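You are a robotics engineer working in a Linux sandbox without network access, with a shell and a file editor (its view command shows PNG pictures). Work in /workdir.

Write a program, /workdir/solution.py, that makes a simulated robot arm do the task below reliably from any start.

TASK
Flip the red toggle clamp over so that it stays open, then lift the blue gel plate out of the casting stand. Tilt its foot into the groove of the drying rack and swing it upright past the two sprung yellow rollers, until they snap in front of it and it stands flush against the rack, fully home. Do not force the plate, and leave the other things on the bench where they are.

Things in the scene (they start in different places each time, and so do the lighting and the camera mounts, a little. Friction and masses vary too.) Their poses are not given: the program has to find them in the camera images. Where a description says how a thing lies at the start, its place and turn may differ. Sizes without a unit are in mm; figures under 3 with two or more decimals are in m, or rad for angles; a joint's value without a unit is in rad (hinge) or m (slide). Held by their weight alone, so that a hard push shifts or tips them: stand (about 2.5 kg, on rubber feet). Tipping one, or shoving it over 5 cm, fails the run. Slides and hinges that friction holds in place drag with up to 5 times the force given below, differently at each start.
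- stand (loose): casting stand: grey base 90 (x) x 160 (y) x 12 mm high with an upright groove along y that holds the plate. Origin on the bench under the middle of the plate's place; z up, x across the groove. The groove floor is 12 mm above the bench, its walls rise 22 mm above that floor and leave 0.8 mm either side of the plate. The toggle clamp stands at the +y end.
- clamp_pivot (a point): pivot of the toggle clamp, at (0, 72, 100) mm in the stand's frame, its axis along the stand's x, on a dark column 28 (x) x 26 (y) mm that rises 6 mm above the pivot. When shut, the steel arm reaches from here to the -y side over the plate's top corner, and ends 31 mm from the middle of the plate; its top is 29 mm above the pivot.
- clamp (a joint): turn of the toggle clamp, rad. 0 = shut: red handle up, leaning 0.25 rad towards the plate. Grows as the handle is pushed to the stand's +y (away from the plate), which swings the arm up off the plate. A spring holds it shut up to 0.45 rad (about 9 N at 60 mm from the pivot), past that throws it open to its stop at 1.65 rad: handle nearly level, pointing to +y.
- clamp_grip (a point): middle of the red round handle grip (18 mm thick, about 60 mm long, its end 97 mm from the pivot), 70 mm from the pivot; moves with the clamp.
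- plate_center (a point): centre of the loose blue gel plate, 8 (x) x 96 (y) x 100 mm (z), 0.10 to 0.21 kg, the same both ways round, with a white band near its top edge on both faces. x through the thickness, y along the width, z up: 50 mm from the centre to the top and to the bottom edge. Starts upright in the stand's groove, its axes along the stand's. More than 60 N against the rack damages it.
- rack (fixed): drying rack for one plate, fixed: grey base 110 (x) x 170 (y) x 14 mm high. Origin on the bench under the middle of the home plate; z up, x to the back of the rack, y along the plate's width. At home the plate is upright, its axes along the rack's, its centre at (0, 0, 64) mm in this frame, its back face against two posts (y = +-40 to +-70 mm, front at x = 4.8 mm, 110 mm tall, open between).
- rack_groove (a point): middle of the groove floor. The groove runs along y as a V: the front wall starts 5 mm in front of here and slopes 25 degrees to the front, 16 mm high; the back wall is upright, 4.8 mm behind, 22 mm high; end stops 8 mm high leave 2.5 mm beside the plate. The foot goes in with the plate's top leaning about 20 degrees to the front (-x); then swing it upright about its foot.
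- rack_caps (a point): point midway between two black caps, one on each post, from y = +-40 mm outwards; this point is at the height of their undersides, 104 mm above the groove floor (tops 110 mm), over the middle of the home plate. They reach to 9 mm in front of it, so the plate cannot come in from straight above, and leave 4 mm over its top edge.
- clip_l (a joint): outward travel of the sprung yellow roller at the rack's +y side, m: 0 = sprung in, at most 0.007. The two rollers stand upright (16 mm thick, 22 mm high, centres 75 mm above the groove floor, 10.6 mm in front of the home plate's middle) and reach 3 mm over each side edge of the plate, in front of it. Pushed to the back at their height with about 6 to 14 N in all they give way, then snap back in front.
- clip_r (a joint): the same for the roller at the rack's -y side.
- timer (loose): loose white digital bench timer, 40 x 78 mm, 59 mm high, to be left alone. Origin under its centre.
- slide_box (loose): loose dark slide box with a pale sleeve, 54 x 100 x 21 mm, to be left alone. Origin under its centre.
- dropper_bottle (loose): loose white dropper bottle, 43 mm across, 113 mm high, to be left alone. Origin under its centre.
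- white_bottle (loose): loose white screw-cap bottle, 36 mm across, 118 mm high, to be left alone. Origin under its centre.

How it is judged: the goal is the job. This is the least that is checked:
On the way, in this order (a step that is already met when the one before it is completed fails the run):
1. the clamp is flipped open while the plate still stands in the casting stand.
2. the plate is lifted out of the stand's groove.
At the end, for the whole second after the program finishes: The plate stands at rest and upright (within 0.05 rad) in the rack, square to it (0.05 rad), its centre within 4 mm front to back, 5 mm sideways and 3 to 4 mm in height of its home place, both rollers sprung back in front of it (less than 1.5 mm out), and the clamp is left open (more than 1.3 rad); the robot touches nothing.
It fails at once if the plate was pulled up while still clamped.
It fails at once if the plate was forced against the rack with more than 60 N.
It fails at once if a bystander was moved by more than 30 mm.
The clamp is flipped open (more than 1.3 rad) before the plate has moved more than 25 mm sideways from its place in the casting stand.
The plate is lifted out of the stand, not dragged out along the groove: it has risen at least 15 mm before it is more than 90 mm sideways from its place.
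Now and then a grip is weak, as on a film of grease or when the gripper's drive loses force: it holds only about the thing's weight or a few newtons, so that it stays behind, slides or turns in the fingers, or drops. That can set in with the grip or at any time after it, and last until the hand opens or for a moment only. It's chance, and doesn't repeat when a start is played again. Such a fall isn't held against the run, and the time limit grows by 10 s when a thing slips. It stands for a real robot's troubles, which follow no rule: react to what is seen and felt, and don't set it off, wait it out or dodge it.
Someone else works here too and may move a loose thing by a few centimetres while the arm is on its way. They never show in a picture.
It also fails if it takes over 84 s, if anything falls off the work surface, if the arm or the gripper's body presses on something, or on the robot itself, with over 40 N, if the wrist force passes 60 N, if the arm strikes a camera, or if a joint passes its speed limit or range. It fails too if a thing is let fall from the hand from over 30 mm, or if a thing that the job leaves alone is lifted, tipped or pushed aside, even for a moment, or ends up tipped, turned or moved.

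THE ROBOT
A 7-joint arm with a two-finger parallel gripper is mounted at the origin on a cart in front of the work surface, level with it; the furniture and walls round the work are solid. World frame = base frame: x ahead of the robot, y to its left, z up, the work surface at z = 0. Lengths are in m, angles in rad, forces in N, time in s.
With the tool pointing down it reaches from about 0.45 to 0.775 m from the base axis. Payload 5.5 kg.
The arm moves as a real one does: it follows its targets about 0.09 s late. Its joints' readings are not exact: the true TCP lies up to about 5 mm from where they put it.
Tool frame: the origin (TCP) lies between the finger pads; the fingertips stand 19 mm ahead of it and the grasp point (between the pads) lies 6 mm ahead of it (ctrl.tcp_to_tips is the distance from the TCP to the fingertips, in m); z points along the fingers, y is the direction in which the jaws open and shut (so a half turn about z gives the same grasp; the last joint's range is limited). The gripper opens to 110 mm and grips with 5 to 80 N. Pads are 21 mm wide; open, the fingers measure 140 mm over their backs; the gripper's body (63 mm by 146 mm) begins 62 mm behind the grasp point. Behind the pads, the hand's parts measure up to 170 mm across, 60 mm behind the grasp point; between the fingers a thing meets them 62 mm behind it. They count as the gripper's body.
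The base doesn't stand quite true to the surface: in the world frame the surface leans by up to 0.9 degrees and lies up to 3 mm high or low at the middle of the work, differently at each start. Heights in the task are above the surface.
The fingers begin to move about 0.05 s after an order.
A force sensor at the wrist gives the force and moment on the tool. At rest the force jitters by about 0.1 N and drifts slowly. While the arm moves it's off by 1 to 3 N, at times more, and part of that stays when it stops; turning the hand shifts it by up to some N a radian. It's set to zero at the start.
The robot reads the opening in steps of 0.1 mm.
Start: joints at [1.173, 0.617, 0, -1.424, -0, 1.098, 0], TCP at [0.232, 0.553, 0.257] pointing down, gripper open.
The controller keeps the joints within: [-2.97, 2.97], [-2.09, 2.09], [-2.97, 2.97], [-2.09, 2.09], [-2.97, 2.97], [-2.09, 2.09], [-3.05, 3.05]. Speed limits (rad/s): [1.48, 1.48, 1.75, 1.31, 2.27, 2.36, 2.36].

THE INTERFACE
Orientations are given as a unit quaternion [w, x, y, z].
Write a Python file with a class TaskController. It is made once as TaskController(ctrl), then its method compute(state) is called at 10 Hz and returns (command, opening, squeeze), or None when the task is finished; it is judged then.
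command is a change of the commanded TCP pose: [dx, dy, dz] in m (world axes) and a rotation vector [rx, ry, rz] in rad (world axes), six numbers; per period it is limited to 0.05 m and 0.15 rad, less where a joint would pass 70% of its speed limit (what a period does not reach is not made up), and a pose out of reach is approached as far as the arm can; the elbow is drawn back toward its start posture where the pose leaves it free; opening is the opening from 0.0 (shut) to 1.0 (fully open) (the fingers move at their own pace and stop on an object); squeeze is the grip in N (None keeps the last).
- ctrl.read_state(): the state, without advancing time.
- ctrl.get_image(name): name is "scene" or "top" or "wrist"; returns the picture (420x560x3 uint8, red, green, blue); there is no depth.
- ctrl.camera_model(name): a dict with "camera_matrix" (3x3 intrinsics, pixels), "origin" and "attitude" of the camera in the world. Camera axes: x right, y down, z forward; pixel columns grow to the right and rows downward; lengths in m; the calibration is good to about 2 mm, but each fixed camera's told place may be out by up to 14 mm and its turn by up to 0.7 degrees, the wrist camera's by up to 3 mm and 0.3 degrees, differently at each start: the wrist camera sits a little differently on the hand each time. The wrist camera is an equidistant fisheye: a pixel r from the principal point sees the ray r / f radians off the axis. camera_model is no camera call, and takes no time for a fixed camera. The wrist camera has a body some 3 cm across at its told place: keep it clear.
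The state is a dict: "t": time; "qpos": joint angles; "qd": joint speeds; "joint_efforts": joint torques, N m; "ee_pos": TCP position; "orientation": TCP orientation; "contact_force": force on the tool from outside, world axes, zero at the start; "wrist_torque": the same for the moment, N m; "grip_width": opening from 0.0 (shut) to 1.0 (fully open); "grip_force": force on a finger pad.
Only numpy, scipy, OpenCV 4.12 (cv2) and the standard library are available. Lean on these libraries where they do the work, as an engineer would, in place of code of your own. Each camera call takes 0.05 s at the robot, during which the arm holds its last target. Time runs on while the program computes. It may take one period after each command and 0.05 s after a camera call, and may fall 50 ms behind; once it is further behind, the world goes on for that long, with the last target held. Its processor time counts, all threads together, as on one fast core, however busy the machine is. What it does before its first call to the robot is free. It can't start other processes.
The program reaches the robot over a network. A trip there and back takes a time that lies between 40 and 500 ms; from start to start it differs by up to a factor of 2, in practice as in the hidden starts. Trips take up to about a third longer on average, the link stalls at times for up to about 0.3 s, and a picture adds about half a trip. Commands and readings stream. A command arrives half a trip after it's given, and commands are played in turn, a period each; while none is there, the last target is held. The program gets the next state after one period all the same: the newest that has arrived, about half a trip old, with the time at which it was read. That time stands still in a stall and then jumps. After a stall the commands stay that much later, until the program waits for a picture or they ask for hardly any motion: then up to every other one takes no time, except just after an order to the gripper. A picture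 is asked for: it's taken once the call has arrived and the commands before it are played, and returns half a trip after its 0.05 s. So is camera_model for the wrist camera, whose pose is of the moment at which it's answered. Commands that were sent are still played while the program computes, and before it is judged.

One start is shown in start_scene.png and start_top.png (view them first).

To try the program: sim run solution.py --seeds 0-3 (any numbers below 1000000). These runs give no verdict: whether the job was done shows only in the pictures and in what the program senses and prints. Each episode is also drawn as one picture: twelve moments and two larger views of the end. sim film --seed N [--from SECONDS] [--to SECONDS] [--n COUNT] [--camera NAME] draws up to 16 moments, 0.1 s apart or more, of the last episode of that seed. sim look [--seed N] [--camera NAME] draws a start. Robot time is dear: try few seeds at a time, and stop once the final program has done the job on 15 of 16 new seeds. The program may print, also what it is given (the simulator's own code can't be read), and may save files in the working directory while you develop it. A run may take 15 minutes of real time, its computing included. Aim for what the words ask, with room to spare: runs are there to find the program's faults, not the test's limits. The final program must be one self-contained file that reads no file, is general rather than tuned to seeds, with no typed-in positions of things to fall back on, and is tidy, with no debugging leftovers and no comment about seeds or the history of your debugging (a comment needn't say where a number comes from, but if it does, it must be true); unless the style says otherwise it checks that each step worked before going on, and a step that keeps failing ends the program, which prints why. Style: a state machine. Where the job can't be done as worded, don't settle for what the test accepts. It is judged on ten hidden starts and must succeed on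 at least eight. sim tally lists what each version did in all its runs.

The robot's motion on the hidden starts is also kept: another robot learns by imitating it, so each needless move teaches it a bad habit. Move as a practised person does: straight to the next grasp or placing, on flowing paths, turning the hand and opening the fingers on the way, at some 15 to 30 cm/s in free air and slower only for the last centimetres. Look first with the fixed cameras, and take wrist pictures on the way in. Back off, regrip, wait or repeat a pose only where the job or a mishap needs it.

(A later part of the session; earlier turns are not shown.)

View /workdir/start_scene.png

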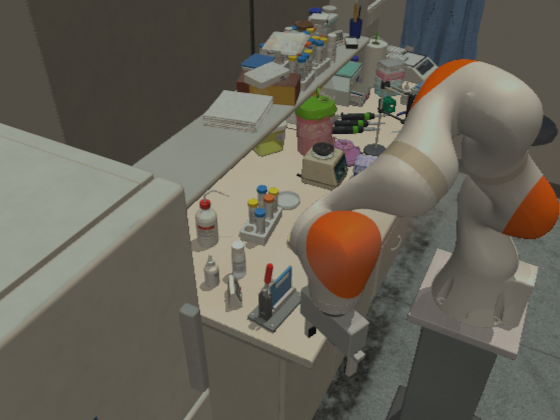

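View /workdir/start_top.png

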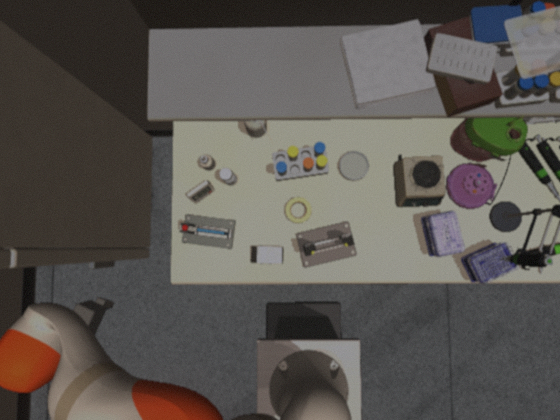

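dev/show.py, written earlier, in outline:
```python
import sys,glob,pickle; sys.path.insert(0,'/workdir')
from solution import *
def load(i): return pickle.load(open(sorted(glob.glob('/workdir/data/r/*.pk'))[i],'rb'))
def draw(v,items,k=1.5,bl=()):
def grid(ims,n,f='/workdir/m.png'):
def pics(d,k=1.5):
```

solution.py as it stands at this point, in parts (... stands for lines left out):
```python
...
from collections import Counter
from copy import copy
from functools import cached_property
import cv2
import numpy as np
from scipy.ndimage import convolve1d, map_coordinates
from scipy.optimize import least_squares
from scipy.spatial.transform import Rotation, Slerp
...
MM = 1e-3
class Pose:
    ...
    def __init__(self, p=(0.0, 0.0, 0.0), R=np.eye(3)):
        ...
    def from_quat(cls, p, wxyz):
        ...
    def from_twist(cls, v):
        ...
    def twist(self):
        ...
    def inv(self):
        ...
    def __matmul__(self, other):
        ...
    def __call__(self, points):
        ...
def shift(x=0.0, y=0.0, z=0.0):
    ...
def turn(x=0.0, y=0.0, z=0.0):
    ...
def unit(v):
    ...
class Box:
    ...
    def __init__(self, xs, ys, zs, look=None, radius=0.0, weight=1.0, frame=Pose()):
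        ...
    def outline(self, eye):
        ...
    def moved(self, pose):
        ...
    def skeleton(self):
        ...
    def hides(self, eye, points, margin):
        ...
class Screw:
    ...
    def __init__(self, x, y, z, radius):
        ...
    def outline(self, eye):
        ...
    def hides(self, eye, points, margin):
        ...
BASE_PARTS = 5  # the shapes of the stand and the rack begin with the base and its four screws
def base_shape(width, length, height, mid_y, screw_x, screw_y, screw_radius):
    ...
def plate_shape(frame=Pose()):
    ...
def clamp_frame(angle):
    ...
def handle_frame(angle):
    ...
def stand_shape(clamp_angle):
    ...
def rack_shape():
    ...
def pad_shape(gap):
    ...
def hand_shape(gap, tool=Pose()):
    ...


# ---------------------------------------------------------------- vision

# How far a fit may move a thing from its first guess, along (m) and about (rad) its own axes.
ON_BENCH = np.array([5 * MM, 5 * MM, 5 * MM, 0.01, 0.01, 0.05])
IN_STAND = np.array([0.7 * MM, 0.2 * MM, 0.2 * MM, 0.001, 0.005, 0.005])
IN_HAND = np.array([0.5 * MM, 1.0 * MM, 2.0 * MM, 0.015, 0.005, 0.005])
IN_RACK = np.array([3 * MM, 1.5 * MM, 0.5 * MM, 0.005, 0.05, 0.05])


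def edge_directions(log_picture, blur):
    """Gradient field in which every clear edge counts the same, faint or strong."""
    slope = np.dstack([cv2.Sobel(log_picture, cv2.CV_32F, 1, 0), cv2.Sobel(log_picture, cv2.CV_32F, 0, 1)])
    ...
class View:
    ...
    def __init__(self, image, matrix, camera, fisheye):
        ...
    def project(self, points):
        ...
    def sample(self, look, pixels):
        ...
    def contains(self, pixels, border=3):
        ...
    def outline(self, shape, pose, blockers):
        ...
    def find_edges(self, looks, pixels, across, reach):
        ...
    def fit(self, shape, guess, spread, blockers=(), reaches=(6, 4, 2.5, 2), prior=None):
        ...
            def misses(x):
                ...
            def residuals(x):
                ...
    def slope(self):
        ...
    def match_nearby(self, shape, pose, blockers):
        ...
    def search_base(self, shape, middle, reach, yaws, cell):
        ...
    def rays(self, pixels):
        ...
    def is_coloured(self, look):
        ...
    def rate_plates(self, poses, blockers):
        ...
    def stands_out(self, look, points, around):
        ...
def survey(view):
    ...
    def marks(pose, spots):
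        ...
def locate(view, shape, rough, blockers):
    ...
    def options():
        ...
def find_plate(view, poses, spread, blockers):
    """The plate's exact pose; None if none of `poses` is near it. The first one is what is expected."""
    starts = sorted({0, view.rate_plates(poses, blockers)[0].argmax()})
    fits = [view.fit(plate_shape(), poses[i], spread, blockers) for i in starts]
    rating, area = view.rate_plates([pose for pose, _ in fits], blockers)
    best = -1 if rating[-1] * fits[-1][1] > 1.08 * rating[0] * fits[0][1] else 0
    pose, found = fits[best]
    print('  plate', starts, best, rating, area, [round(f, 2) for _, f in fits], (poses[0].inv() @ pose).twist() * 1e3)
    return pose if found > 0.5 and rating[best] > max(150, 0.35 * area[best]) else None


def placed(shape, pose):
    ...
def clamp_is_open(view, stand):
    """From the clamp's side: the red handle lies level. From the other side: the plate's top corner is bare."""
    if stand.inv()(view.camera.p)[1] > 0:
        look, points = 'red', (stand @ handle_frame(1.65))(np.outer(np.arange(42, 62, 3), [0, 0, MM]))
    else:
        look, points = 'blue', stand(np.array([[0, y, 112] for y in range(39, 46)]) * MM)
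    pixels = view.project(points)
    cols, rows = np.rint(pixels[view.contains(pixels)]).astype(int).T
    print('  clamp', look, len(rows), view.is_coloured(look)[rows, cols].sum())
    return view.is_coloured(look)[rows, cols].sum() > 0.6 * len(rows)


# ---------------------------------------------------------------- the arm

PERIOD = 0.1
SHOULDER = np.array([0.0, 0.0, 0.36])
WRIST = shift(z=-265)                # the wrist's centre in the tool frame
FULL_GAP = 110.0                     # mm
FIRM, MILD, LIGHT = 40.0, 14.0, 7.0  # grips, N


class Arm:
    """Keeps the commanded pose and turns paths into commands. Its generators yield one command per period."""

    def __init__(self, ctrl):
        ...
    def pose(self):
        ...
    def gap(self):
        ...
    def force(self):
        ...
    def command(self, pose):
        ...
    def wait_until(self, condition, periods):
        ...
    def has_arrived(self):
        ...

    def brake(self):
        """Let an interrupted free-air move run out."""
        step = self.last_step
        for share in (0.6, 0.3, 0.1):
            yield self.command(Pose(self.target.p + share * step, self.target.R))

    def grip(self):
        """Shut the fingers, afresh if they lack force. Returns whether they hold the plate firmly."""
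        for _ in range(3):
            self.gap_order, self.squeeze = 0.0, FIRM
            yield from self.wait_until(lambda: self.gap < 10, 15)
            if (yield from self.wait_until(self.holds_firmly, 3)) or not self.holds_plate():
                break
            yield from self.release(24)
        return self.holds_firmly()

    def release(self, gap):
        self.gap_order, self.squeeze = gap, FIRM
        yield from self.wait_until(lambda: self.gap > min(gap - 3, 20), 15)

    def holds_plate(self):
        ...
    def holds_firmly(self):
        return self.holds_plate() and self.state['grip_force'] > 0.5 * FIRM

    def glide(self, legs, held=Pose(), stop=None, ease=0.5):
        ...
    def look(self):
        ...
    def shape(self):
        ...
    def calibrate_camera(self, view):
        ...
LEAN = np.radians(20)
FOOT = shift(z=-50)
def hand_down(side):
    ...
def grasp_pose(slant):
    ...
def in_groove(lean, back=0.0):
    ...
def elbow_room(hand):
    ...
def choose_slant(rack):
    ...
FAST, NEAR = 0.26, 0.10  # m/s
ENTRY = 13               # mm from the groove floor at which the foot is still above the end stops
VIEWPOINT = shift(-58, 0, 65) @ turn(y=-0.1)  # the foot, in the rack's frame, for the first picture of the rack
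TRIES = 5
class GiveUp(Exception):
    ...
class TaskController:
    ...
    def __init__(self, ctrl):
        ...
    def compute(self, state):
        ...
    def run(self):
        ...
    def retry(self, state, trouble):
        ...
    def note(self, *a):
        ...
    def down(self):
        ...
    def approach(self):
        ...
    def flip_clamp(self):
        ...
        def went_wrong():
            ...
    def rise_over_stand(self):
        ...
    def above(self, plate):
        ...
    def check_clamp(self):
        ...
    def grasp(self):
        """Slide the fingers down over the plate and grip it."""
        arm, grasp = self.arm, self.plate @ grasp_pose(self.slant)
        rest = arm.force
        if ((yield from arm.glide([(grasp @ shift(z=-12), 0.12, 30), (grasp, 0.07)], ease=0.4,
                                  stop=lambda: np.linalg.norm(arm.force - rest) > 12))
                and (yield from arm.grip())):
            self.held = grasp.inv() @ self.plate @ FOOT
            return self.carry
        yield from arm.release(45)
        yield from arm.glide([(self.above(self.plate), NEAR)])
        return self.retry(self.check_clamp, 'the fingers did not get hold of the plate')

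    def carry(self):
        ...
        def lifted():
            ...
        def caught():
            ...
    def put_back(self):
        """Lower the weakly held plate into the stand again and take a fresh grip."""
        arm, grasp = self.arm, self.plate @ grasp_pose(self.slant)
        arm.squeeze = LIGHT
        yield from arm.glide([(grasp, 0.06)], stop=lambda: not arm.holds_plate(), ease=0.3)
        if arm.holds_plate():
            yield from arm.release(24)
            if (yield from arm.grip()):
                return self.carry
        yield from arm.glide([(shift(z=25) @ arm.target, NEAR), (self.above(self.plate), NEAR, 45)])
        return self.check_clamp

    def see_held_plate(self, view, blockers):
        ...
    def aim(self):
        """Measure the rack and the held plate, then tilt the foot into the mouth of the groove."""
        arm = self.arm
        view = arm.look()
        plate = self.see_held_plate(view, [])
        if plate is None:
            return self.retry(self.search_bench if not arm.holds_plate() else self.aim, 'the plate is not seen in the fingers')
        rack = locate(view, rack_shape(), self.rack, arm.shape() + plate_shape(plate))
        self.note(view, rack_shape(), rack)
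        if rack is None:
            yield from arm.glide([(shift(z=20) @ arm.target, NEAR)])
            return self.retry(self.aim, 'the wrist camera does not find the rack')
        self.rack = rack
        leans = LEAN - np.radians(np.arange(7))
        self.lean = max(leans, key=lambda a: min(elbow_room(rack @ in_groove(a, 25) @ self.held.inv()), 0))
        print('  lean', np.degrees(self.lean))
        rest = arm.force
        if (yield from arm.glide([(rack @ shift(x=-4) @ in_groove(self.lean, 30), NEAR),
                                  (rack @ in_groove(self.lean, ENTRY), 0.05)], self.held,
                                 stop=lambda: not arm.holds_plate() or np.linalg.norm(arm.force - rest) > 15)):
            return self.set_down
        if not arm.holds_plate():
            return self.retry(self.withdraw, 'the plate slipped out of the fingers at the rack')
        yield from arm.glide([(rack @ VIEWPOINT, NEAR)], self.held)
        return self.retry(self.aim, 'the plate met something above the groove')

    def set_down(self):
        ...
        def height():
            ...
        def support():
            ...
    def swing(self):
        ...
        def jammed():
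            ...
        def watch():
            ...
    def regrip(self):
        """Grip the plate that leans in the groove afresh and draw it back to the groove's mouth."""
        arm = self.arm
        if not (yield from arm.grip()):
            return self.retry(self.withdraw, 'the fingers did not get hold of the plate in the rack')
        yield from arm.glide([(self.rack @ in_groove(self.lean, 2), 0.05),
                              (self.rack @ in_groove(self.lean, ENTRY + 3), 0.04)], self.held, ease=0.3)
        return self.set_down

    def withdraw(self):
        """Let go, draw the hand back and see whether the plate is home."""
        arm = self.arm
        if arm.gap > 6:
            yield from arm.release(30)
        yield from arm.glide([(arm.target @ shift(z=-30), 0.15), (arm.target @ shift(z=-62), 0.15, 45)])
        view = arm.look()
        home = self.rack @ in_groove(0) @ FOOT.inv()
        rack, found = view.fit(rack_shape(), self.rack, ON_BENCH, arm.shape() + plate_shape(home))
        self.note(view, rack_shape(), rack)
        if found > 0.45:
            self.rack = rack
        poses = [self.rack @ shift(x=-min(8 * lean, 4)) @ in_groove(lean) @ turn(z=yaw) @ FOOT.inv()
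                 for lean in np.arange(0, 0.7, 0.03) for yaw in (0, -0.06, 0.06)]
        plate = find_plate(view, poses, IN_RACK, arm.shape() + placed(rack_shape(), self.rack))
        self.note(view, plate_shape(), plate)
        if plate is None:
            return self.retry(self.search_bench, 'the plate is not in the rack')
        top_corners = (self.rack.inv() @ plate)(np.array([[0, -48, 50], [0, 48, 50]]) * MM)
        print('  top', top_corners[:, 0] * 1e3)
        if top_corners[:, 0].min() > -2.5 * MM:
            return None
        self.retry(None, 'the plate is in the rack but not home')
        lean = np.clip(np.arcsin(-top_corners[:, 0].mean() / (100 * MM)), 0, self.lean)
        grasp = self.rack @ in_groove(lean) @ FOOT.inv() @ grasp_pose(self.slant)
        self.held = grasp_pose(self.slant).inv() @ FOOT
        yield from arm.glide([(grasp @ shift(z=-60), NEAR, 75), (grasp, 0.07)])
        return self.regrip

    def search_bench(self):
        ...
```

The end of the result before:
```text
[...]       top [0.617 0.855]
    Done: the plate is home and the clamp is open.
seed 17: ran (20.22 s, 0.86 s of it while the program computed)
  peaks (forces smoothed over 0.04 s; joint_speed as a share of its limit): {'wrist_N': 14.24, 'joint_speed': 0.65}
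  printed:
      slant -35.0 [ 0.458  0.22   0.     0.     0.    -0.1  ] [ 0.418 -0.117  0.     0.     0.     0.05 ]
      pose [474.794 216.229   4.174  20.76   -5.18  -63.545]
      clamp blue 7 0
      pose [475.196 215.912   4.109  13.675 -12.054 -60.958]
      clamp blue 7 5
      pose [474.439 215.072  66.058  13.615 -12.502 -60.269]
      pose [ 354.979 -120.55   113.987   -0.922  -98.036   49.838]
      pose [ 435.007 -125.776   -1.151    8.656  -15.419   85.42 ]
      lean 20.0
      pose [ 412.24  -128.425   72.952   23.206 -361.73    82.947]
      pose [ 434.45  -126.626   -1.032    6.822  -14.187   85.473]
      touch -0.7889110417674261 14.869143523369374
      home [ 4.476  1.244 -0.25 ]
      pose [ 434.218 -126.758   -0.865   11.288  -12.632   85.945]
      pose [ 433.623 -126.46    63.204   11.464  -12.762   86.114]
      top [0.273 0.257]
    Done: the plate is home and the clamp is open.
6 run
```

```bash
cd /workdir; sed -i 's/for y in range(39, 46)/for y in range(38, 45)/; s/.sum() > 0.6 \* len(rows)/.sum() > 0.35 * len(rows)/' solution.py
mk(){ cat dev/run.py > dev/$1.py; cat >> dev/$1.py; sed -i "s#data/r/#data/f/$1_#" dev/$1.py; }; mkdir -p data/f
mk fa <<'E'
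    once=True
    def grasp(s):
        true=s.plate
        if s.once: s.plate=true@S.shift(z=16+23)@S.turn(x=0.09)@S.shift(z=-23)
        s.once=False
        return (yield from super().grasp())
    def carry(s):
        s.arm.target=s.arm.target
        yield from s.arm.glide([(S.shift(z=30)@s.arm.target,0.1)])
        return (yield from super().carry())
E
mk fb <<'E'
    once=True
    def set_down(s):
        if s.once:
            s.once=False; orig=s.see_held_plate
            def bad(v,b):
                r=orig(v,b); s.held=s.held@S.shift(y=-5); s.see_held_plate=orig; return r
            s.see_held_plate=bad
        return (yield from super().set_down())
E
mk fc <<'E'
    once=True
    def set_down(s):
        if s.once:
            s.once=False; s.arm.gap_order=12
            yield from s.arm.wait_until(lambda:False,4)
            s.arm.gap_order=0
            yield from s.arm.wait_until(lambda:False,4)
        return (yield from super().set_down())
    o2=True
    def swing(s):
        if s.o2:
            s.o2=False; return s.withdraw
        return (yield from super().swing())
E
mk ff <<'E'
    once=True; o2=True
    def carry(s):
        if s.once: s.once=False; s.arm.squeeze=5
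        return (yield from super().carry())
    def flip_clamp(s):
        if s.o2:
            s.o2=False; L=S.locate
            def bad(*a): S.locate=L; return L(*a)@S.shift(x=32)
            S.locate=bad
        return (yield from super().flip_clamp())
E
for p in "fa 13" "fb 14" "fc 16" "ff 2"; do set -- $p; echo == $1; sim run dev/$1.py --seeds $2 | grep -v -e pose -e slant; done
```

```text
== fa
seed 13: ran (21.03 s, 0.58 s of it while the program computed)
  peaks (forces smoothed over 0.04 s; joint_speed as a share of its limit): {'wrist_N': 13.95, 'joint_speed': 0.44}
  printed:
    approach 0.07
    flip_clamp 4.14
      clamp red 7 0
    check_clamp 6.96
      clamp red 7 7
      plate [0] 0 [2574] [2798] [np.float64(1.0)] [ 0.214 -0.034 -0.002  0.023 -2.218 -2.837]
    grasp 7.32
    carry 8.53
    aim 12.62
      plate [0, np.int64(56)] -1 [2969 3330] [4341 3992] [np.float64(0.5), np.float64(1.0)] [  0.09   -4.807 -19.236 -99.034  -2.45   -0.004]
      lean 20.0
    set_down 14.37
      plate [0] 0 [3465] [3939] [np.float64(1.0)] [ 0.079 -0.099  0.29   5.028 -1.737  0.02 ]
      touch -1.2790385537546494 11.536324322006292
    swing 15.93
      home [ 4.568 -0.592 -1.502]
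    withdraw 18.13
      plate [0] 0 [1687] [1721] [np.float64(1.0)] [ 0.403 -0.    -0.001 -0.001  5.449 -3.354]
      top [0.514 0.836]
    Done: the plate is home and the clamp is open.
seed 13 drawn, picture: /workdir/pics/film_35_13.png
1 run
== fb
seed 14: ran (30.76 s, 0.78 s of it while the program computed)
  peaks (forces smoothed over 0.04 s; joint_speed as a share of its limit): {'wrist_N': 34.32, 'joint_speed': 0.45}
  printed:
    approach 0.06
    flip_clamp 3.92
      clamp red 7 0
    check_clamp 6.69
      clamp red 7 7
      plate [0] 0 [2470] [2732] [np.float64(0.88)] [ 0.063  0.06  -0.049 -0.022  1.267  1.014]
    grasp 6.9
    carry 8.26
    aim 11.46
      plate [0, np.int64(111)] 0 [4024 4036] [5122 5110] [np.float64(1.0), np.float64(1.0)] [-0.035  0.555 -0.83  -0.339  0.288  0.073]
      lean 20.0
    set_down 13.15
      plate [0] 0 [4207] [4879] [np.float64(1.0)] [-0.049  0.021  0.116 -0.886  0.552  0.126]
      touch 4.409656134049103 5.212018484623941
    swing 14.17
    t = 15.2 s: the plate did not swing home
    regrip 16.57
    set_down 17.57
      plate [0, np.int64(128)] -1 [4239 4433] [5027 5279] [np.float64(0.53), np.float64(0.98)] [ -0.412   5.305  -2.082 143.334  -3.699   3.185]
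      touch -4.496600805601047 3.6570034906820004
    swing 20.65
    t = 21.8 s: the plate did not swing home
    regrip 23.25
    set_down 24.25
      plate [0, np.int64(111)] 0 [4277 4279] [5073 5071] [np.float64(1.0), np.float64(1.0)] [-0.086  1.023 -1.836  3.522  1.781  0.398]
      touch -0.9317621000932835 3.078600571839862
    swing 25.82
      home [ 5.553 -1.846 -1.926]
    withdraw 27.93
      plate [0] 0 [1241] [1449] [np.float64(1.0)] [ -0.127  -0.002  -0.008   0.029   6.314 -15.713]
      top [-0.566  0.943]
    Done: the plate is home and the clamp is open.
seed 14 drawn, picture: /workdir/pics/film_36_14.png
1 run
== fc
seed 16: stopped at 16.00 s: the force at the wrist passed 60 N (16.0 s, 0.65 s of it while the program computed)
  peaks (forces smoothed over 0.04 s; joint_speed as a share of its limit): {'wrist_N': 60.2, 'joint_speed': 0.42}
  printed:
    approach 0.09
    flip_clamp 4.28
      clamp red 7 0
    check_clamp 7.2
      clamp red 7 7
      plate [0] 0 [2463] [2737] [np.float64(1.0)] [ 0.198 -0.149  0.069  0.065 -3.725 -3.778]
    grasp 7.52
    carry 8.92
    aim 12.12
      plate [0, np.int64(110)] 0 [3443 3484] [5299 5258] [np.float64(1.0), np.float64(1.0)] [ 0.082 -0.548  0.303 -3.509 -0.962 -0.85 ]
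      lean 20.0
    set_down 14.06
      plate [0, np.int64(85)] 0 [3549 3654] [4747 4642] [np.float64(1.0), np.float64(1.0)] [  0.758   1.618  -3.215 -13.395   3.473   0.81 ]
      touch 8.539419975792898 8.932950423663602
seed 16 drawn, picture: /workdir/pics/film_37_16.png
1 run
== ff
seed 2: ran (22.6 s, 0.8 s of it while the program computed)
  peaks (forces smoothed over 0.04 s; joint_speed as a share of its limit): {'wrist_N': 10.75, 'joint_speed': 0.34}
  printed:
    approach 0.05
    flip_clamp 2.7
      clamp red 7 0
    t = 6.0 s: the handle did not give way as it should
    flip_clamp 5.96
      clamp red 7 0
    check_clamp 8.76
      clamp red 7 7
      plate [0] 0 [2721] [2925] [np.float64(1.0)] [ 0.112  0.067 -0.068 -0.003  0.835 -1.231]
    grasp 8.97
    carry 10.32
    t = 10.8 s: the grip lost its force
    put_back 10.82
    carry 11.82
    aim 14.62
      plate [0, np.int64(123)] 0 [4074 4068] [5108 5106] [np.float64(1.0), np.float64(1.0)] [ 0.125 -0.081  0.293  0.226 -2.285 -2.17 ]
      lean 20.0
    set_down 16.28
      plate [0] 0 [4249] [4913] [np.float64(1.0)] [ 0.097  0.078 -0.11  -1.415 -2.523 -2.405]
      touch 3.1597111333286354 1.9828488939355455
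    swing 17.45
      home [-1.487 -0.29   1.276]
    withdraw 19.75
      plate [0] 0 [1701] [1721] [np.float64(1.0)] [ 0.561 -0.    -0.001  0.     7.58   0.134]
      top [0.946 0.933]
    Done: the plate is home and the clamp is open.
seed 2 drawn, picture: /workdir/pics/film_38_2.png
1 run
```

```bash
cd /workdir; ls data/f; python3 - <<'E'
import sys; sys.path.insert(0,'dev')
from show import *
d=pickle.load(open(glob.glob('data/f/ff_*')[0],'rb')); table(d,16.2,18.2)
d=pickle.load(open(glob.glob('data/f/fb_*')[0],'rb')); table(d,13.5,15.8); grid([p[100:800,250:800] for p in pics(d,2)[2:]],3)
E
sim film --seed 16 --from 14 --to 16 --n 6 --camera wrist
```

View /workdir/m.png

```text
fa_1799221611.847.pk
fb_1799221632.270.pk
ff_1799221682.455.pk
16.28 set_do [505.3 -47.6 100.8] [ 0.6 -0.1 -1.2] [ 0.5 -0.3 -2.2] [28.8 58.9  2.7] 7.7 40.0 [-118.   -9.    8.  -66.]
16.65 set_do [505.9 -47.7  99.8] [ 0.5 -0.4 -2.2] [-0.   0.1 -1.7] [31.9 60.7  1.3] 7.7 40.0 [-118.   -9.    8.  -66.]
16.75 set_do [505.9 -47.7  99.8] [ 1.2 -0.6 -4. ] [-0.  -0.  -1.7] [29.4 59.4  0.9] 7.9 7.0 [-118.   -9.    8.  -66.]
16.79 set_do [505.9 -47.7  99.7] [ 1.8 -0.8 -5.7] [-0.1 -0.1 -1.5] [30.5 60.1  0.7] 7.9 7.0 [-118.   -9.    8.  -66.]
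16.95 set_do [506.4 -48.   98. ] [ 2.  -0.6 -5.8] [ 1.  -0.7  1.1] [10.9 17.3  3. ] 7.9 7.0 [-118.   -9.    8.  -66.]
17.04 set_do [506.6 -48.1  97.8] [ 2.4 -0.7 -7.3] [ 0.  -0.2  1.4] [18.2 34.   2.2] 7.9 7.0 [-118.   -9.    8.  -66.]
17.15 set_do [507.  -48.3  96.4] [ 2.3 -0.6 -7. ] [-0.2  0.1  0.8] [18.6 31.6  4.4] 7.9 7.0 [-118.   -8.    8.  -66.]
17.25 set_do [507.7 -48.4  94.7] [ 1.9 -0.5 -5.8] [0.4 0.  0.9] [18.3 28.5  1.4] 7.9 7.0 [-118.   -8.    8.  -66.]
17.35 set_do [508.3 -48.6  92.8] [ 1.5 -0.4 -4.7] [0.2 0.5 1.1] [18.4 30.2  0.4] 7.9 7.0 [-118.   -8.    8.  -66.]
17.45 swing  [509.  -48.7  91.1] [ 0.9 -0.2 -2.9] [0.6 0.  0.3] [18.5 26.   1.9] 7.9 7.0 [-118.   -8.    7.  -66.]
17.55 swing  [509.4 -48.8  89.9] [ 0.9 -0.3 -1.1] [ 0.4 -0.   0.9] [15.4 27.2  1.2] 7.9 7.0 [-117.   -8.    7.  -66.]
17.65 swing  [509.7 -48.9  89.1] [ 1.9 -0.5  0.7] [ 0.5 -0.3  1.1] [17.3 29.4 -0.7] 7.9 7.0 [-117.   -8.    7.  -66.]
17.75 swing  [509.9 -48.9  88.5] [ 3.3 -0.9  1.9] [ 0.3 -0.1  0.5] [17.8 28.3  1.8] 7.9 7.0 [-117.   -8.    7.  -66.]
17.85 swing  [510.  -48.9  88.3] [ 5.  -1.4  2.6] [ 0.1 -0.   0.8] [19.  28.3  3.6] 7.9 7.0 [-117.   -8.    7.  -66.]
17.95 swing  [510.3 -49.   88.7] [ 6.5 -1.7  2.7] [-0.4 -0.1 -0.6] [23.6 42.8  2.7] 7.9 7.0 [-117.   -8.    8.  -66.]
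18.05 swing  [511.2 -49.2  89.4] [ 7.4 -1.9  2.4] [-0.4 -0.1 -0.2] [26.2 51.7  1.2] 7.9 7.0 [-116.   -8.    9.  -66.]
18.15 swing  [512.6 -49.6  90.2] [ 7.8 -2.   2. ] [-1.5  0.3 -1.3] [30.1 72.7 -2.3] 7.9 7.0 [-115.   -8.   11.  -67.]
13.57 set_do [434.9 245.  100.7] [ 0.1  3.9 -2.3] [-0.1  0.2 -1.8] [ 6.4 64.8 -1.5] 7.9 7.0 [-118.  -22.   13.  -38.]
13.67 set_do [434.9 245.5 100.3] [ 0.6  4.  -3.7] [ 0.5 -0.2 -1.6] [ 4.2 66.3 -1. ] 7.9 7.0 [-118.  -22.   13.  -38.]
13.77 set_do [434.9 247.2  99.4] [ 1.2  2.4 -4.5] [-0.1  0.1 -1.8] [ 7.7 66.3  0. ] 7.9 7.0 [-117.  -22.   13.  -38.]
13.87 set_do [435.1 248.8  98.1] [ 1.7  0.8 -5.1] [-0.2  0.1 -1.7] [ 9.9 65.3  0.2] 7.9 7.0 [-117.  -22.   13.  -38.]
13.96 set_do [435.5 249.4  96.6] [ 1.9  0.3 -5.4] [ 0.4  0.2 -1.7] [ 9.3 65.9  0.6] 7.9 7.0 [-117.  -22.   13.  -38.]
14.07 set_do [436.3 249.6  94.8] [ 1.5  0.2 -4.5] [ 0.4 -0.8  3. ] [ -7.4  27.2 -12.3] 7.9 7.0 [-117.  -22.   13.  -38.]
14.17 swing  [437.  249.7  93. ] [ 0.9  0.1 -2.7] [ 0.  -1.9  3.6] [-15.7  22.3 -15.5] 7.9 7.0 [-117.  -22.   12.  -38.]
14.26 swing  [437.6 249.7  91.5] [ 0.9  0.2 -0.6] [-0.  -2.   4.2] [-24.9  19.6 -19.4] 8.0 7.0 [-117.  -21.   12.  -38.]
14.36 swing  [438.  249.7  90.7] [1.7 0.4 1.2] [-3.  -2.8 14. ] [-55.4   8.1 -27. ] 7.9 7.0 [-117.  -21.   12.  -38.]
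14.47 swing  [438.1 249.8  90.6] [3.2 0.6 1.9] [-2.9 -2.5  9.9] [-46.2  20.1 -22.2] 8.0 7.0 [-116.  -21.   12.  -39.]
14.57 swing  [438.6 249.9  91. ] [4.7 0.8 2. ] [-2.5 -1.9  1.4] [-20.7  62.8  -6.4] 8.0 7.0 [-116.  -21.   13.  -40.]
14.66 swing  [439.5 250.   91.7] [5.6 0.9 1.9] [-4.  -1.5 -1. ] [-14.2 118.    6.9] 8.2 7.1 [-115.  -20.   15.  -41.]
14.77 swing  [441.2 250.2  92.3] [5.8 1.1 1.7] [-7.5 -2.9  1.1] [-36.3 170.1  -4.3] 8.6 7.2 [-114.  -19.   17.  -43.]
14.86 swing  [442.5 250.3  92.6] [6.4 1.3 1.7] [-16.2  -3.2   1.6] [-48.9 321.3  -2.3] 8.7 14.3 [-113.  -19.   19.  -44.]
14.96 swing  [443.8 250.3  92.8] [7.1 1.6 1.8] [-27.3  -4.2   2.7] [-63.2 500.4 -25.6] 9.1 14.0 [-112.  -18.   21.  -46.]
15.07 swing  [445.3 250.4  93.1] [7.5 1.8 1.8] [-24.6 -12.2  -1. ] [-200.9  483.4  -56. ] 9.3 14.0 [-111.  -17.   23.  -47.]
15.17 swing  [447.  250.   93.3] [5.8 2.1 1.6] [-27.  -13.6  -2. ] [-224.6  511.2  -59.1] 11.2 14.2 [-110.  -16.   25.  -49.]
15.27 swing  [448.8 250.2  93.6] [3.  1.8 1.2] [-25.9 -14.5  -4.2] [-244.3  502.5  -54.8] 14.4 14.3 [-108.  -15.   27.  -51.]
15.36 swing  [450.4 250.3  93.8] [-0.4  1.4  0.6] [-24.1 -14.9  -7.1] [-255.3  486.4  -51.5] 17.3 14.4 [-107.  -15.   28.  -52.]
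15.47 swing  [450.5 250.3  93.8] [-2.5  1.1  0.1] [-25.2 -15.3  -5.1] [-253.3  492.7  -52.9] 17.4 14.3 [-107.  -15.   29.  -52.]
15.57 swing  [449.6 250.2  93.7] [-3.5  1.  -0.2] [-26.  -15.8  -0.1] [-263.7  494.7  -56.5] 15.6 14.1 [-108.  -15.   28.  -51.]
15.67 swing  [448.  250.   93.4] [-3.7  0.9 -0.5] [-28.  -15.5   6.8] [-270.2  509.5  -63.7] 12.5 14.0 [-109.  -15.   26.  -50.]
15.77 swing  [446.2 249.8  93.1] [-3.8  0.8 -0.7] [-24.1 -14.7  11. ] [-266.   421.2  -62.9] 9.3 14.0 [-110.  -16.   24.  -49.]
picture: /workdir/pics/part_0_16.png
```

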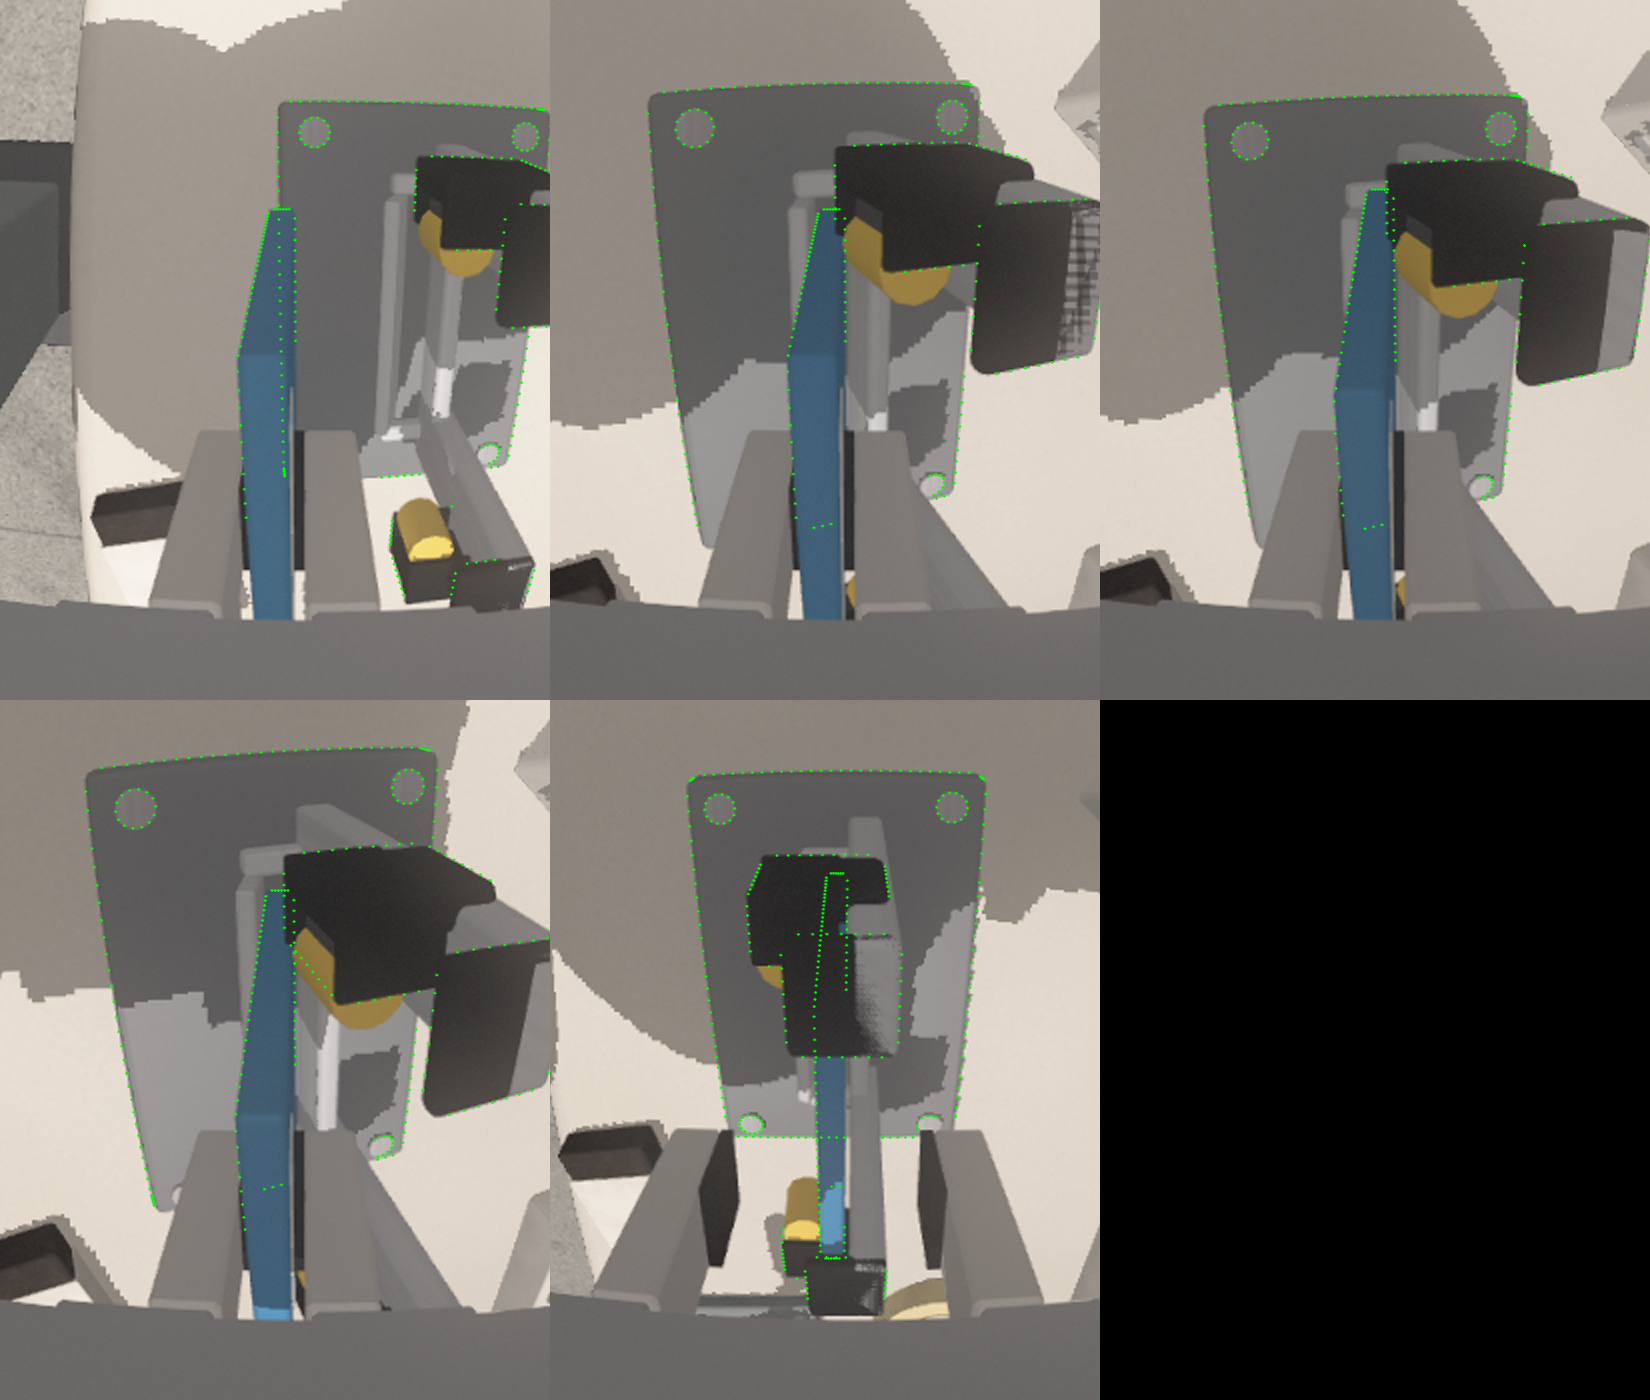

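```bash
cd /workdir; python3 - <<'E'
s=open('solution.py').read()
def rep(a,b):
    global s
    assert a in s,a
    s=s.replace(a,b)
def between(a,b,new):
    global s
    i=s.index(a); j=s.index(b,i); s=s[:i]+new+s[j:]
rep("IN_HAND = np.array([0.5 * MM, 1.0 * MM, 2.0 * MM, 0.015, 0.005, 0.005])","IN_HAND = np.array([0.5 * MM, 2 * MM, 4 * MM, 0.03, 0.006, 0.006])")
rep("> 1.08 * rating[0]","> 1.02 * rating[0]")
rep("self.rack @ shift(x=-min(8 * lean, 4)) @ in_groove(lean)","self.rack @ in_groove(lean)")
rep("def grip(self):","def grip(self, squeeze):"); rep("self.gap_order, self.squeeze = 0.0, FIRM","self.gap_order, self.squeeze = 0.0, squeeze")
rep("> 0.5 * FIRM","> 0.5 * self.squeeze"); rep("self.gap_order, self.squeeze = gap, FIRM","self.gap_order = gap")
rep("arm.grip()","arm.grip(FIRM)")
rep("""        if not (yield from arm.grip(FIRM)):
            return self.retry(self.withdraw""","""        if not (yield from arm.grip(MILD)):
            return self.retry(self.withdraw""")
rep("40.0, 14.0, 7.0","40.0, 15.0, 7.0")
between("    def set_down","    def swing",'''    def look_at_foot(self):
        """Measure the plate in the fingers and the rack from close by. Returns the foot's seat in the groove."""
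        arm = self.arm
        view = arm.look()
        self.see_held_plate(view, placed(rack_shape(), self.rack))
        self.refit_rack(view, arm.pose @ self.held @ FOOT.inv())
        return self.rack @ in_groove(self.lean)

    def refit_rack(self, view, plate):
        rack, found = view.fit(rack_shape(), self.rack, ON_BENCH, self.arm.shape() + plate_shape(plate))
        self.note(view, rack_shape(), rack)
        if found > 0.55:
            self.rack = rack

    def set_down(self):
        """After a last look, lower the foot to the groove floor. A light grip lets the plate yield to the floor."""
        arm = self.arm
        seat = self.look_at_foot()
        rest, first_touch = arm.force, None

        def height(hand):
            return (seat.inv() @ hand @ self.held).p[2] / MM

        def landed():
            nonlocal first_touch
            if height(arm.target) < ENTRY - 2:
                arm.squeeze = LIGHT
            support = (arm.force - rest) @ seat.R[:, 2]
            if support > 1.8 and first_touch is None:
                first_touch = height(arm.pose)
            return support > (5 if height(arm.pose) > 3 else 1.8) or not arm.holds_plate()

        untouched = yield from arm.glide([(seat @ shift(z=min(height(arm.target), ENTRY - 2)), 0.025),
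                                          (seat @ shift(z=2), 0.02), (seat @ shift(z=-8), 0.007)],
                                         self.held, stop=landed, ease=0.2)
        print('  touch', first_touch, height(arm.pose), (arm.force - rest) @ seat.R[:, 2])
        if not arm.holds_plate():
            return self.retry(self.withdraw, 'the plate slipped out of the fingers at the rack')
        if untouched:
            yield from arm.release(24)
            return self.retry(self.regrip, 'the groove floor was not felt')
        if first_touch > 3:
            return self.retry(self.check_foot, 'the foot touched early')
        self.held = arm.target.inv() @ seat
        return self.swing

    def check_foot(self):
        """After an early touch: has the plate slid down to the floor, or has it landed on the groove's edge?"""
        arm = self.arm
        seat = self.look_at_foot()
        _, sideways, height, roll, _, _ = (seat.inv() @ arm.target @ self.held).twist()
        print('  foot', sideways * 1e3, height * 1e3, roll)
        if abs(sideways) < 3 * MM and height < 4 * MM and abs(roll) < 0.04:
            self.held = arm.target.inv() @ seat
            return self.swing
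        yield from arm.release(24)
        return self.retry(self.regrip, 'the foot is not on the groove floor')

''')
between("        yield from arm.glide([(self.rack @ in_groove(self.lean, 2), 0.05)","        return self.set_down",'''        foot = self.rack.inv() @ arm.target @ self.held
        sideways, roll = foot.p[1] / MM, (foot @ turn(y=np.arcsin(-foot.R[0, 2]))).twist()[3]
        yield from arm.glide([(self.rack @ shift(y=sideways) @ in_groove(self.lean, back) @ turn(x=roll), 0.04)
                              for back in (max(foot.p[2] / MM - 14, 2), ENTRY + 3)], self.held, ease=0.3)
''')
between("        home = self.rack @ in_groove(0)","        poses = [self.rack @ in","        self.refit_rack(view, self.rack @ in_groove(0) @ FOOT.inv())\n")
rep("sideways, roll = foot.p[1] / MM, (foot @ turn(y=np.arcsin(-foot.R[0, 2]))).twist()[3]","sideways, roll = foot.p[1] / MM, np.arcsin(-foot.R[1, 2])")
open('solution.py','w').write(s)
E
mk(){ cat dev/run.py > dev/$1.py; cat >> dev/$1.py; sed -i "s#data/r/#data/f/$1_#" dev/$1.py; }
mk fd <<'E'
    def carry(s):
        g=super().carry(); n=0; k=np.random.randint(9,28); print('drop at',k)
        while True:
            try: c=next(g)
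            except StopIteration as e: return e.value
            n+=1
            yield (c[0],0.12,c[2]) if k<=n<k+3 else c
E
mk fe <<'E'
    once=True
    def set_down(s):
        if s.once:
            s.once=False; s.arm.gap_order=30
            yield from s.arm.wait_until(lambda:False,4)
            return s.withdraw
        return (yield from super().set_down())
E
for p in "fb 14" "fc 16" "fe 15" "fd 20-23"; do set -- $p; echo == $1; sim run dev/$1.py --seeds $2 | grep -v -e pose -e slant -e clamp; done
```

```text
== fb
seed 14: ran (26.88 s, 0.87 s of it while the program computed)
  peaks (forces smoothed over 0.04 s; joint_speed as a share of its limit): {'wrist_N': 39.34, 'joint_speed': 0.45}
  printed:
    approach 0.06
      plate [0] 0 [2465] [2729] [np.float64(0.88)] [ 0.078  0.059 -0.049 -0.023  1.013  0.995]
    grasp 6.88
    carry 8.22
    aim 11.43
      plate [0, np.int64(110)] 0 [3986 3989] [5006 5003] [np.float64(1.0), np.float64(1.0)] [ 0.031  0.84  -2.465 -8.05   1.287 -0.525]
      lean 20.0
    set_down 13.12
      plate [0] 0 [4159] [4785] [np.float64(1.0)] [ 0.018  0.058 -0.039 -0.06   0.951 -0.518]
      touch 6.9737462013329665 5.075792865489537 5.2452898337165665
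    t = 14.2 s: the foot touched early
    check_foot 14.2
      plate [0, np.int64(128)] -1 [4113 4143] [4813 5043] [np.float64(0.88), np.float64(1.0)] [ -0.169   5.834  -2.679 113.995  -4.754  -1.223]
      foot 11.446950330078876 0.5461700035614969 0.1136117042035491
    t = 14.8 s: the foot is not on the groove floor
    regrip 14.78
    set_down 15.78
      plate [0, np.int64(84)] -1 [3823 3975] [4699 4547] [np.float64(1.0), np.float64(1.0)] [ -0.114  -0.644 -11.668 -16.879   0.424   0.304]
      touch 2.6594386137565595 2.6594386137565595 1.833054365933266
    swing 16.45
    t = 17.6 s: the plate did not swing home
    regrip 19.06
    set_down 20.06
      plate [0, np.int64(111)] -1 [3556 3699] [4330 4185] [np.float64(1.0), np.float64(1.0)] [-0.237  0.824 -3.613  2.871  0.168  0.029]
      touch -3.138792908988358 -3.138792908988358 14.741360431253206
    swing 21.94
      home [ 8.112  0.069 -2.407]
    withdraw 24.04
      plate [0] 0 [1241] [1475] [np.float64(1.0)] [ -0.009   0.     -0.002   0.005   5.205 -12.889]
      top [-0.368  0.87 ]
seed 14 drawn, picture: /workdir/pics/film_39_14.png
1 run
== fc
seed 16: ran (27.07 s, 0.86 s of it while the program computed)
  peaks (forces smoothed over 0.04 s; joint_speed as a share of its limit): {'wrist_N': 12.83, 'joint_speed': 0.42}
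  printed:
    approach 0.09
      plate [0] 0 [2468] [2740] [np.float64(1.0)] [ 0.206 -0.149  0.069  0.065 -3.712 -3.735]
    grasp 7.57
    carry 9.02
    aim 12.2
      plate [0, np.int64(122)] 0 [3438 3448] [5300 5290] [np.float64(1.0), np.float64(1.0)] [ 0.056 -0.606  0.039 -3.619 -1.23  -0.803]
      lean 20.0
    set_down 14.13
      plate [0, np.int64(85)] -1 [3546 3635] [4720 4627] [np.float64(1.0), np.float64(1.0)] [  0.178   0.074 -12.107  -0.53   -2.041   0.544]
      touch 0.47722002370428895 0.47722002370428895 7.688705546447505
    swing 16.02
    withdraw 16.02
      plate [0, np.int64(57)] -1 [-1202  5554] [4180 7804] [np.float64(0.49), np.float64(1.0)] [ -26.705    0.103   -6.201    0.306 -594.394   -2.073]
      top [-54.795 -54.616]
    t = 17.5 s: the plate is in the rack but not home
    regrip 19.09
    set_down 20.3
      plate [0] 0 [3993] [5201] [np.float64(1.0)] [ 0.055  0.315 -0.297  2.449 -2.389 -1.47 ]
      touch 0.04107308511068497 0.04107308511068497 3.337970677207849
    swing 21.92
      home [ 0.838 -0.016 -1.766]
    withdraw 24.12
      plate [0] 0 [1704] [1976] [np.float64(1.0)] [-0.112  0.009 -0.005  0.019 12.542 -4.315]
      top [0.308 0.723]
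seed 16 drawn, picture: /workdir/pics/film_40_16.png
1 run
== fe
seed 15: ran (25.11 s, 0.74 s of it while the program computed)
  peaks (forces smoothed over 0.04 s; joint_speed as a share of its limit): {'wrist_N': 13.35, 'joint_speed': 0.69}
  printed:
    approach 0.09
      plate [0] 0 [2836] [2864] [np.float64(1.0)] [ 0.019 -0.032 -0.075 -0.059 -0.317 -0.082]
    grasp 7.54
    carry 9.0
    aim 11.99
      plate [0, np.int64(112)] 0 [4179 4179] [6935 6935] [np.float64(0.99), np.float64(0.99)] [-0.045  0.54  -1.023 -2.627 -0.774 -1.697]
      lean 20.0
    set_down 13.77
    withdraw 14.17
      plate [0, np.int64(57)] -1 [-682 4120] [2750 5464] [np.float64(0.31), np.float64(1.0)] [ -26.587    0.362   -5.937   -0.894 -594.487    1.719]
      top [-54.526 -54.656]
    t = 15.4 s: the plate is in the rack but not home
    regrip 16.93
    set_down 18.11
      plate [0] 0 [5353] [6671] [np.float64(0.99)] [ 0.032  1.113 -1.197 -2.403 -2.361 -0.098]
      touch -1.3337901333728974 -1.3337901333728974 13.594517847540645
    swing 19.97
      home [ 3.125 -0.19  -1.493]
    withdraw 22.18
      plate [0] 0 [981] [1069] [np.float64(0.84)] [ 0.552  0.866 -0.225 -0.597 -4.481 -3.416]
      top [0.164 0.492]
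seed 15 drawn, picture: /workdir/pics/film_41_15.png
1 run
== fd
seed 20: ran (15.08 s, 0.67 s of it while the program computed)
  peaks (forces smoothed over 0.04 s; joint_speed as a share of its limit): {'wrist_N': 11.84, 'joint_speed': 0.42}
  printed:
    approach 0.06
      plate [0] 0 [2641] [2871] [np.float64(1.0)] [ 0.042  0.062 -0.068  0.001  0.509 -1.237]
    grasp 7.36
    carry 8.72
    drop at 13
    t = 10.4 s: the grip lost its force
    put_back 10.42
      plate [0, np.int64(2)] 0 [-875 -807] [875 807] [np.float64(0.0), np.float64(0.19)] [0. 0. 0. 0. 0. 0.]
    t = 13.1 s: the plate is not in the stand
    search_bench 13.13
    Stopped: plate lost
seed 21: ran (13.19 s, 0.47 s of it while the program computed)
  peaks (forces smoothed over 0.04 s; joint_speed as a share of its limit): {'wrist_N': 11.07, 'joint_speed': 0.55}
  printed:
    approach 0.08
      plate [0] 0 [2910] [2910] [np.float64(0.9)] [ 0.108 -0.036 -0.041  0.005 -0.764  1.047]
    grasp 7.14
    carry 8.64
    drop at 19
    t = 11.1 s: the plate slipped out of the fingers on the way
    search_bench 11.14
    Stopped: plate lost
seed 22: ran (13.44 s, 0.49 s of it while the program computed)
  peaks (forces smoothed over 0.04 s; joint_speed as a share of its limit): {'wrist_N': 11.1, 'joint_speed': 0.41}
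  printed:
    approach 0.08
      plate [0] 0 [2472] [2696] [np.float64(0.9)] [ 0.06   0.033 -0.047  0.008 -0.435 -3.013]
    grasp 7.17
    carry 8.57
    drop at 24
    t = 11.5 s: the plate slipped out of the fingers on the way
    search_bench 11.47
    Stopped: plate lost
seed 23: ran (13.25 s, 0.48 s of it while the program computed)
  peaks (forces smoothed over 0.04 s; joint_speed as a share of its limit): {'wrist_N': 10.63, 'joint_speed': 0.69}
  printed:
    approach 0.07
      plate [0] 0 [2780] [2780] [np.float64(0.9)] [-0.05  -0.029 -0.054 -0.022 -0.701  1.129]
    grasp 7.06
    carry 8.51
    drop at 21
    t = 11.2 s: the plate slipped out of the fingers on the way
    search_bench 11.21
    Stopped: plate lost
seed 20 drawn, picture: /workdir/pics/film_45_20.png
seed 21 drawn, picture: /workdir/pics/film_45_21.png
seed 22 drawn, picture: /workdir/pics/film_45_22.png
seed 23 drawn, picture: /workdir/pics/film_45_23.png
4 run
```

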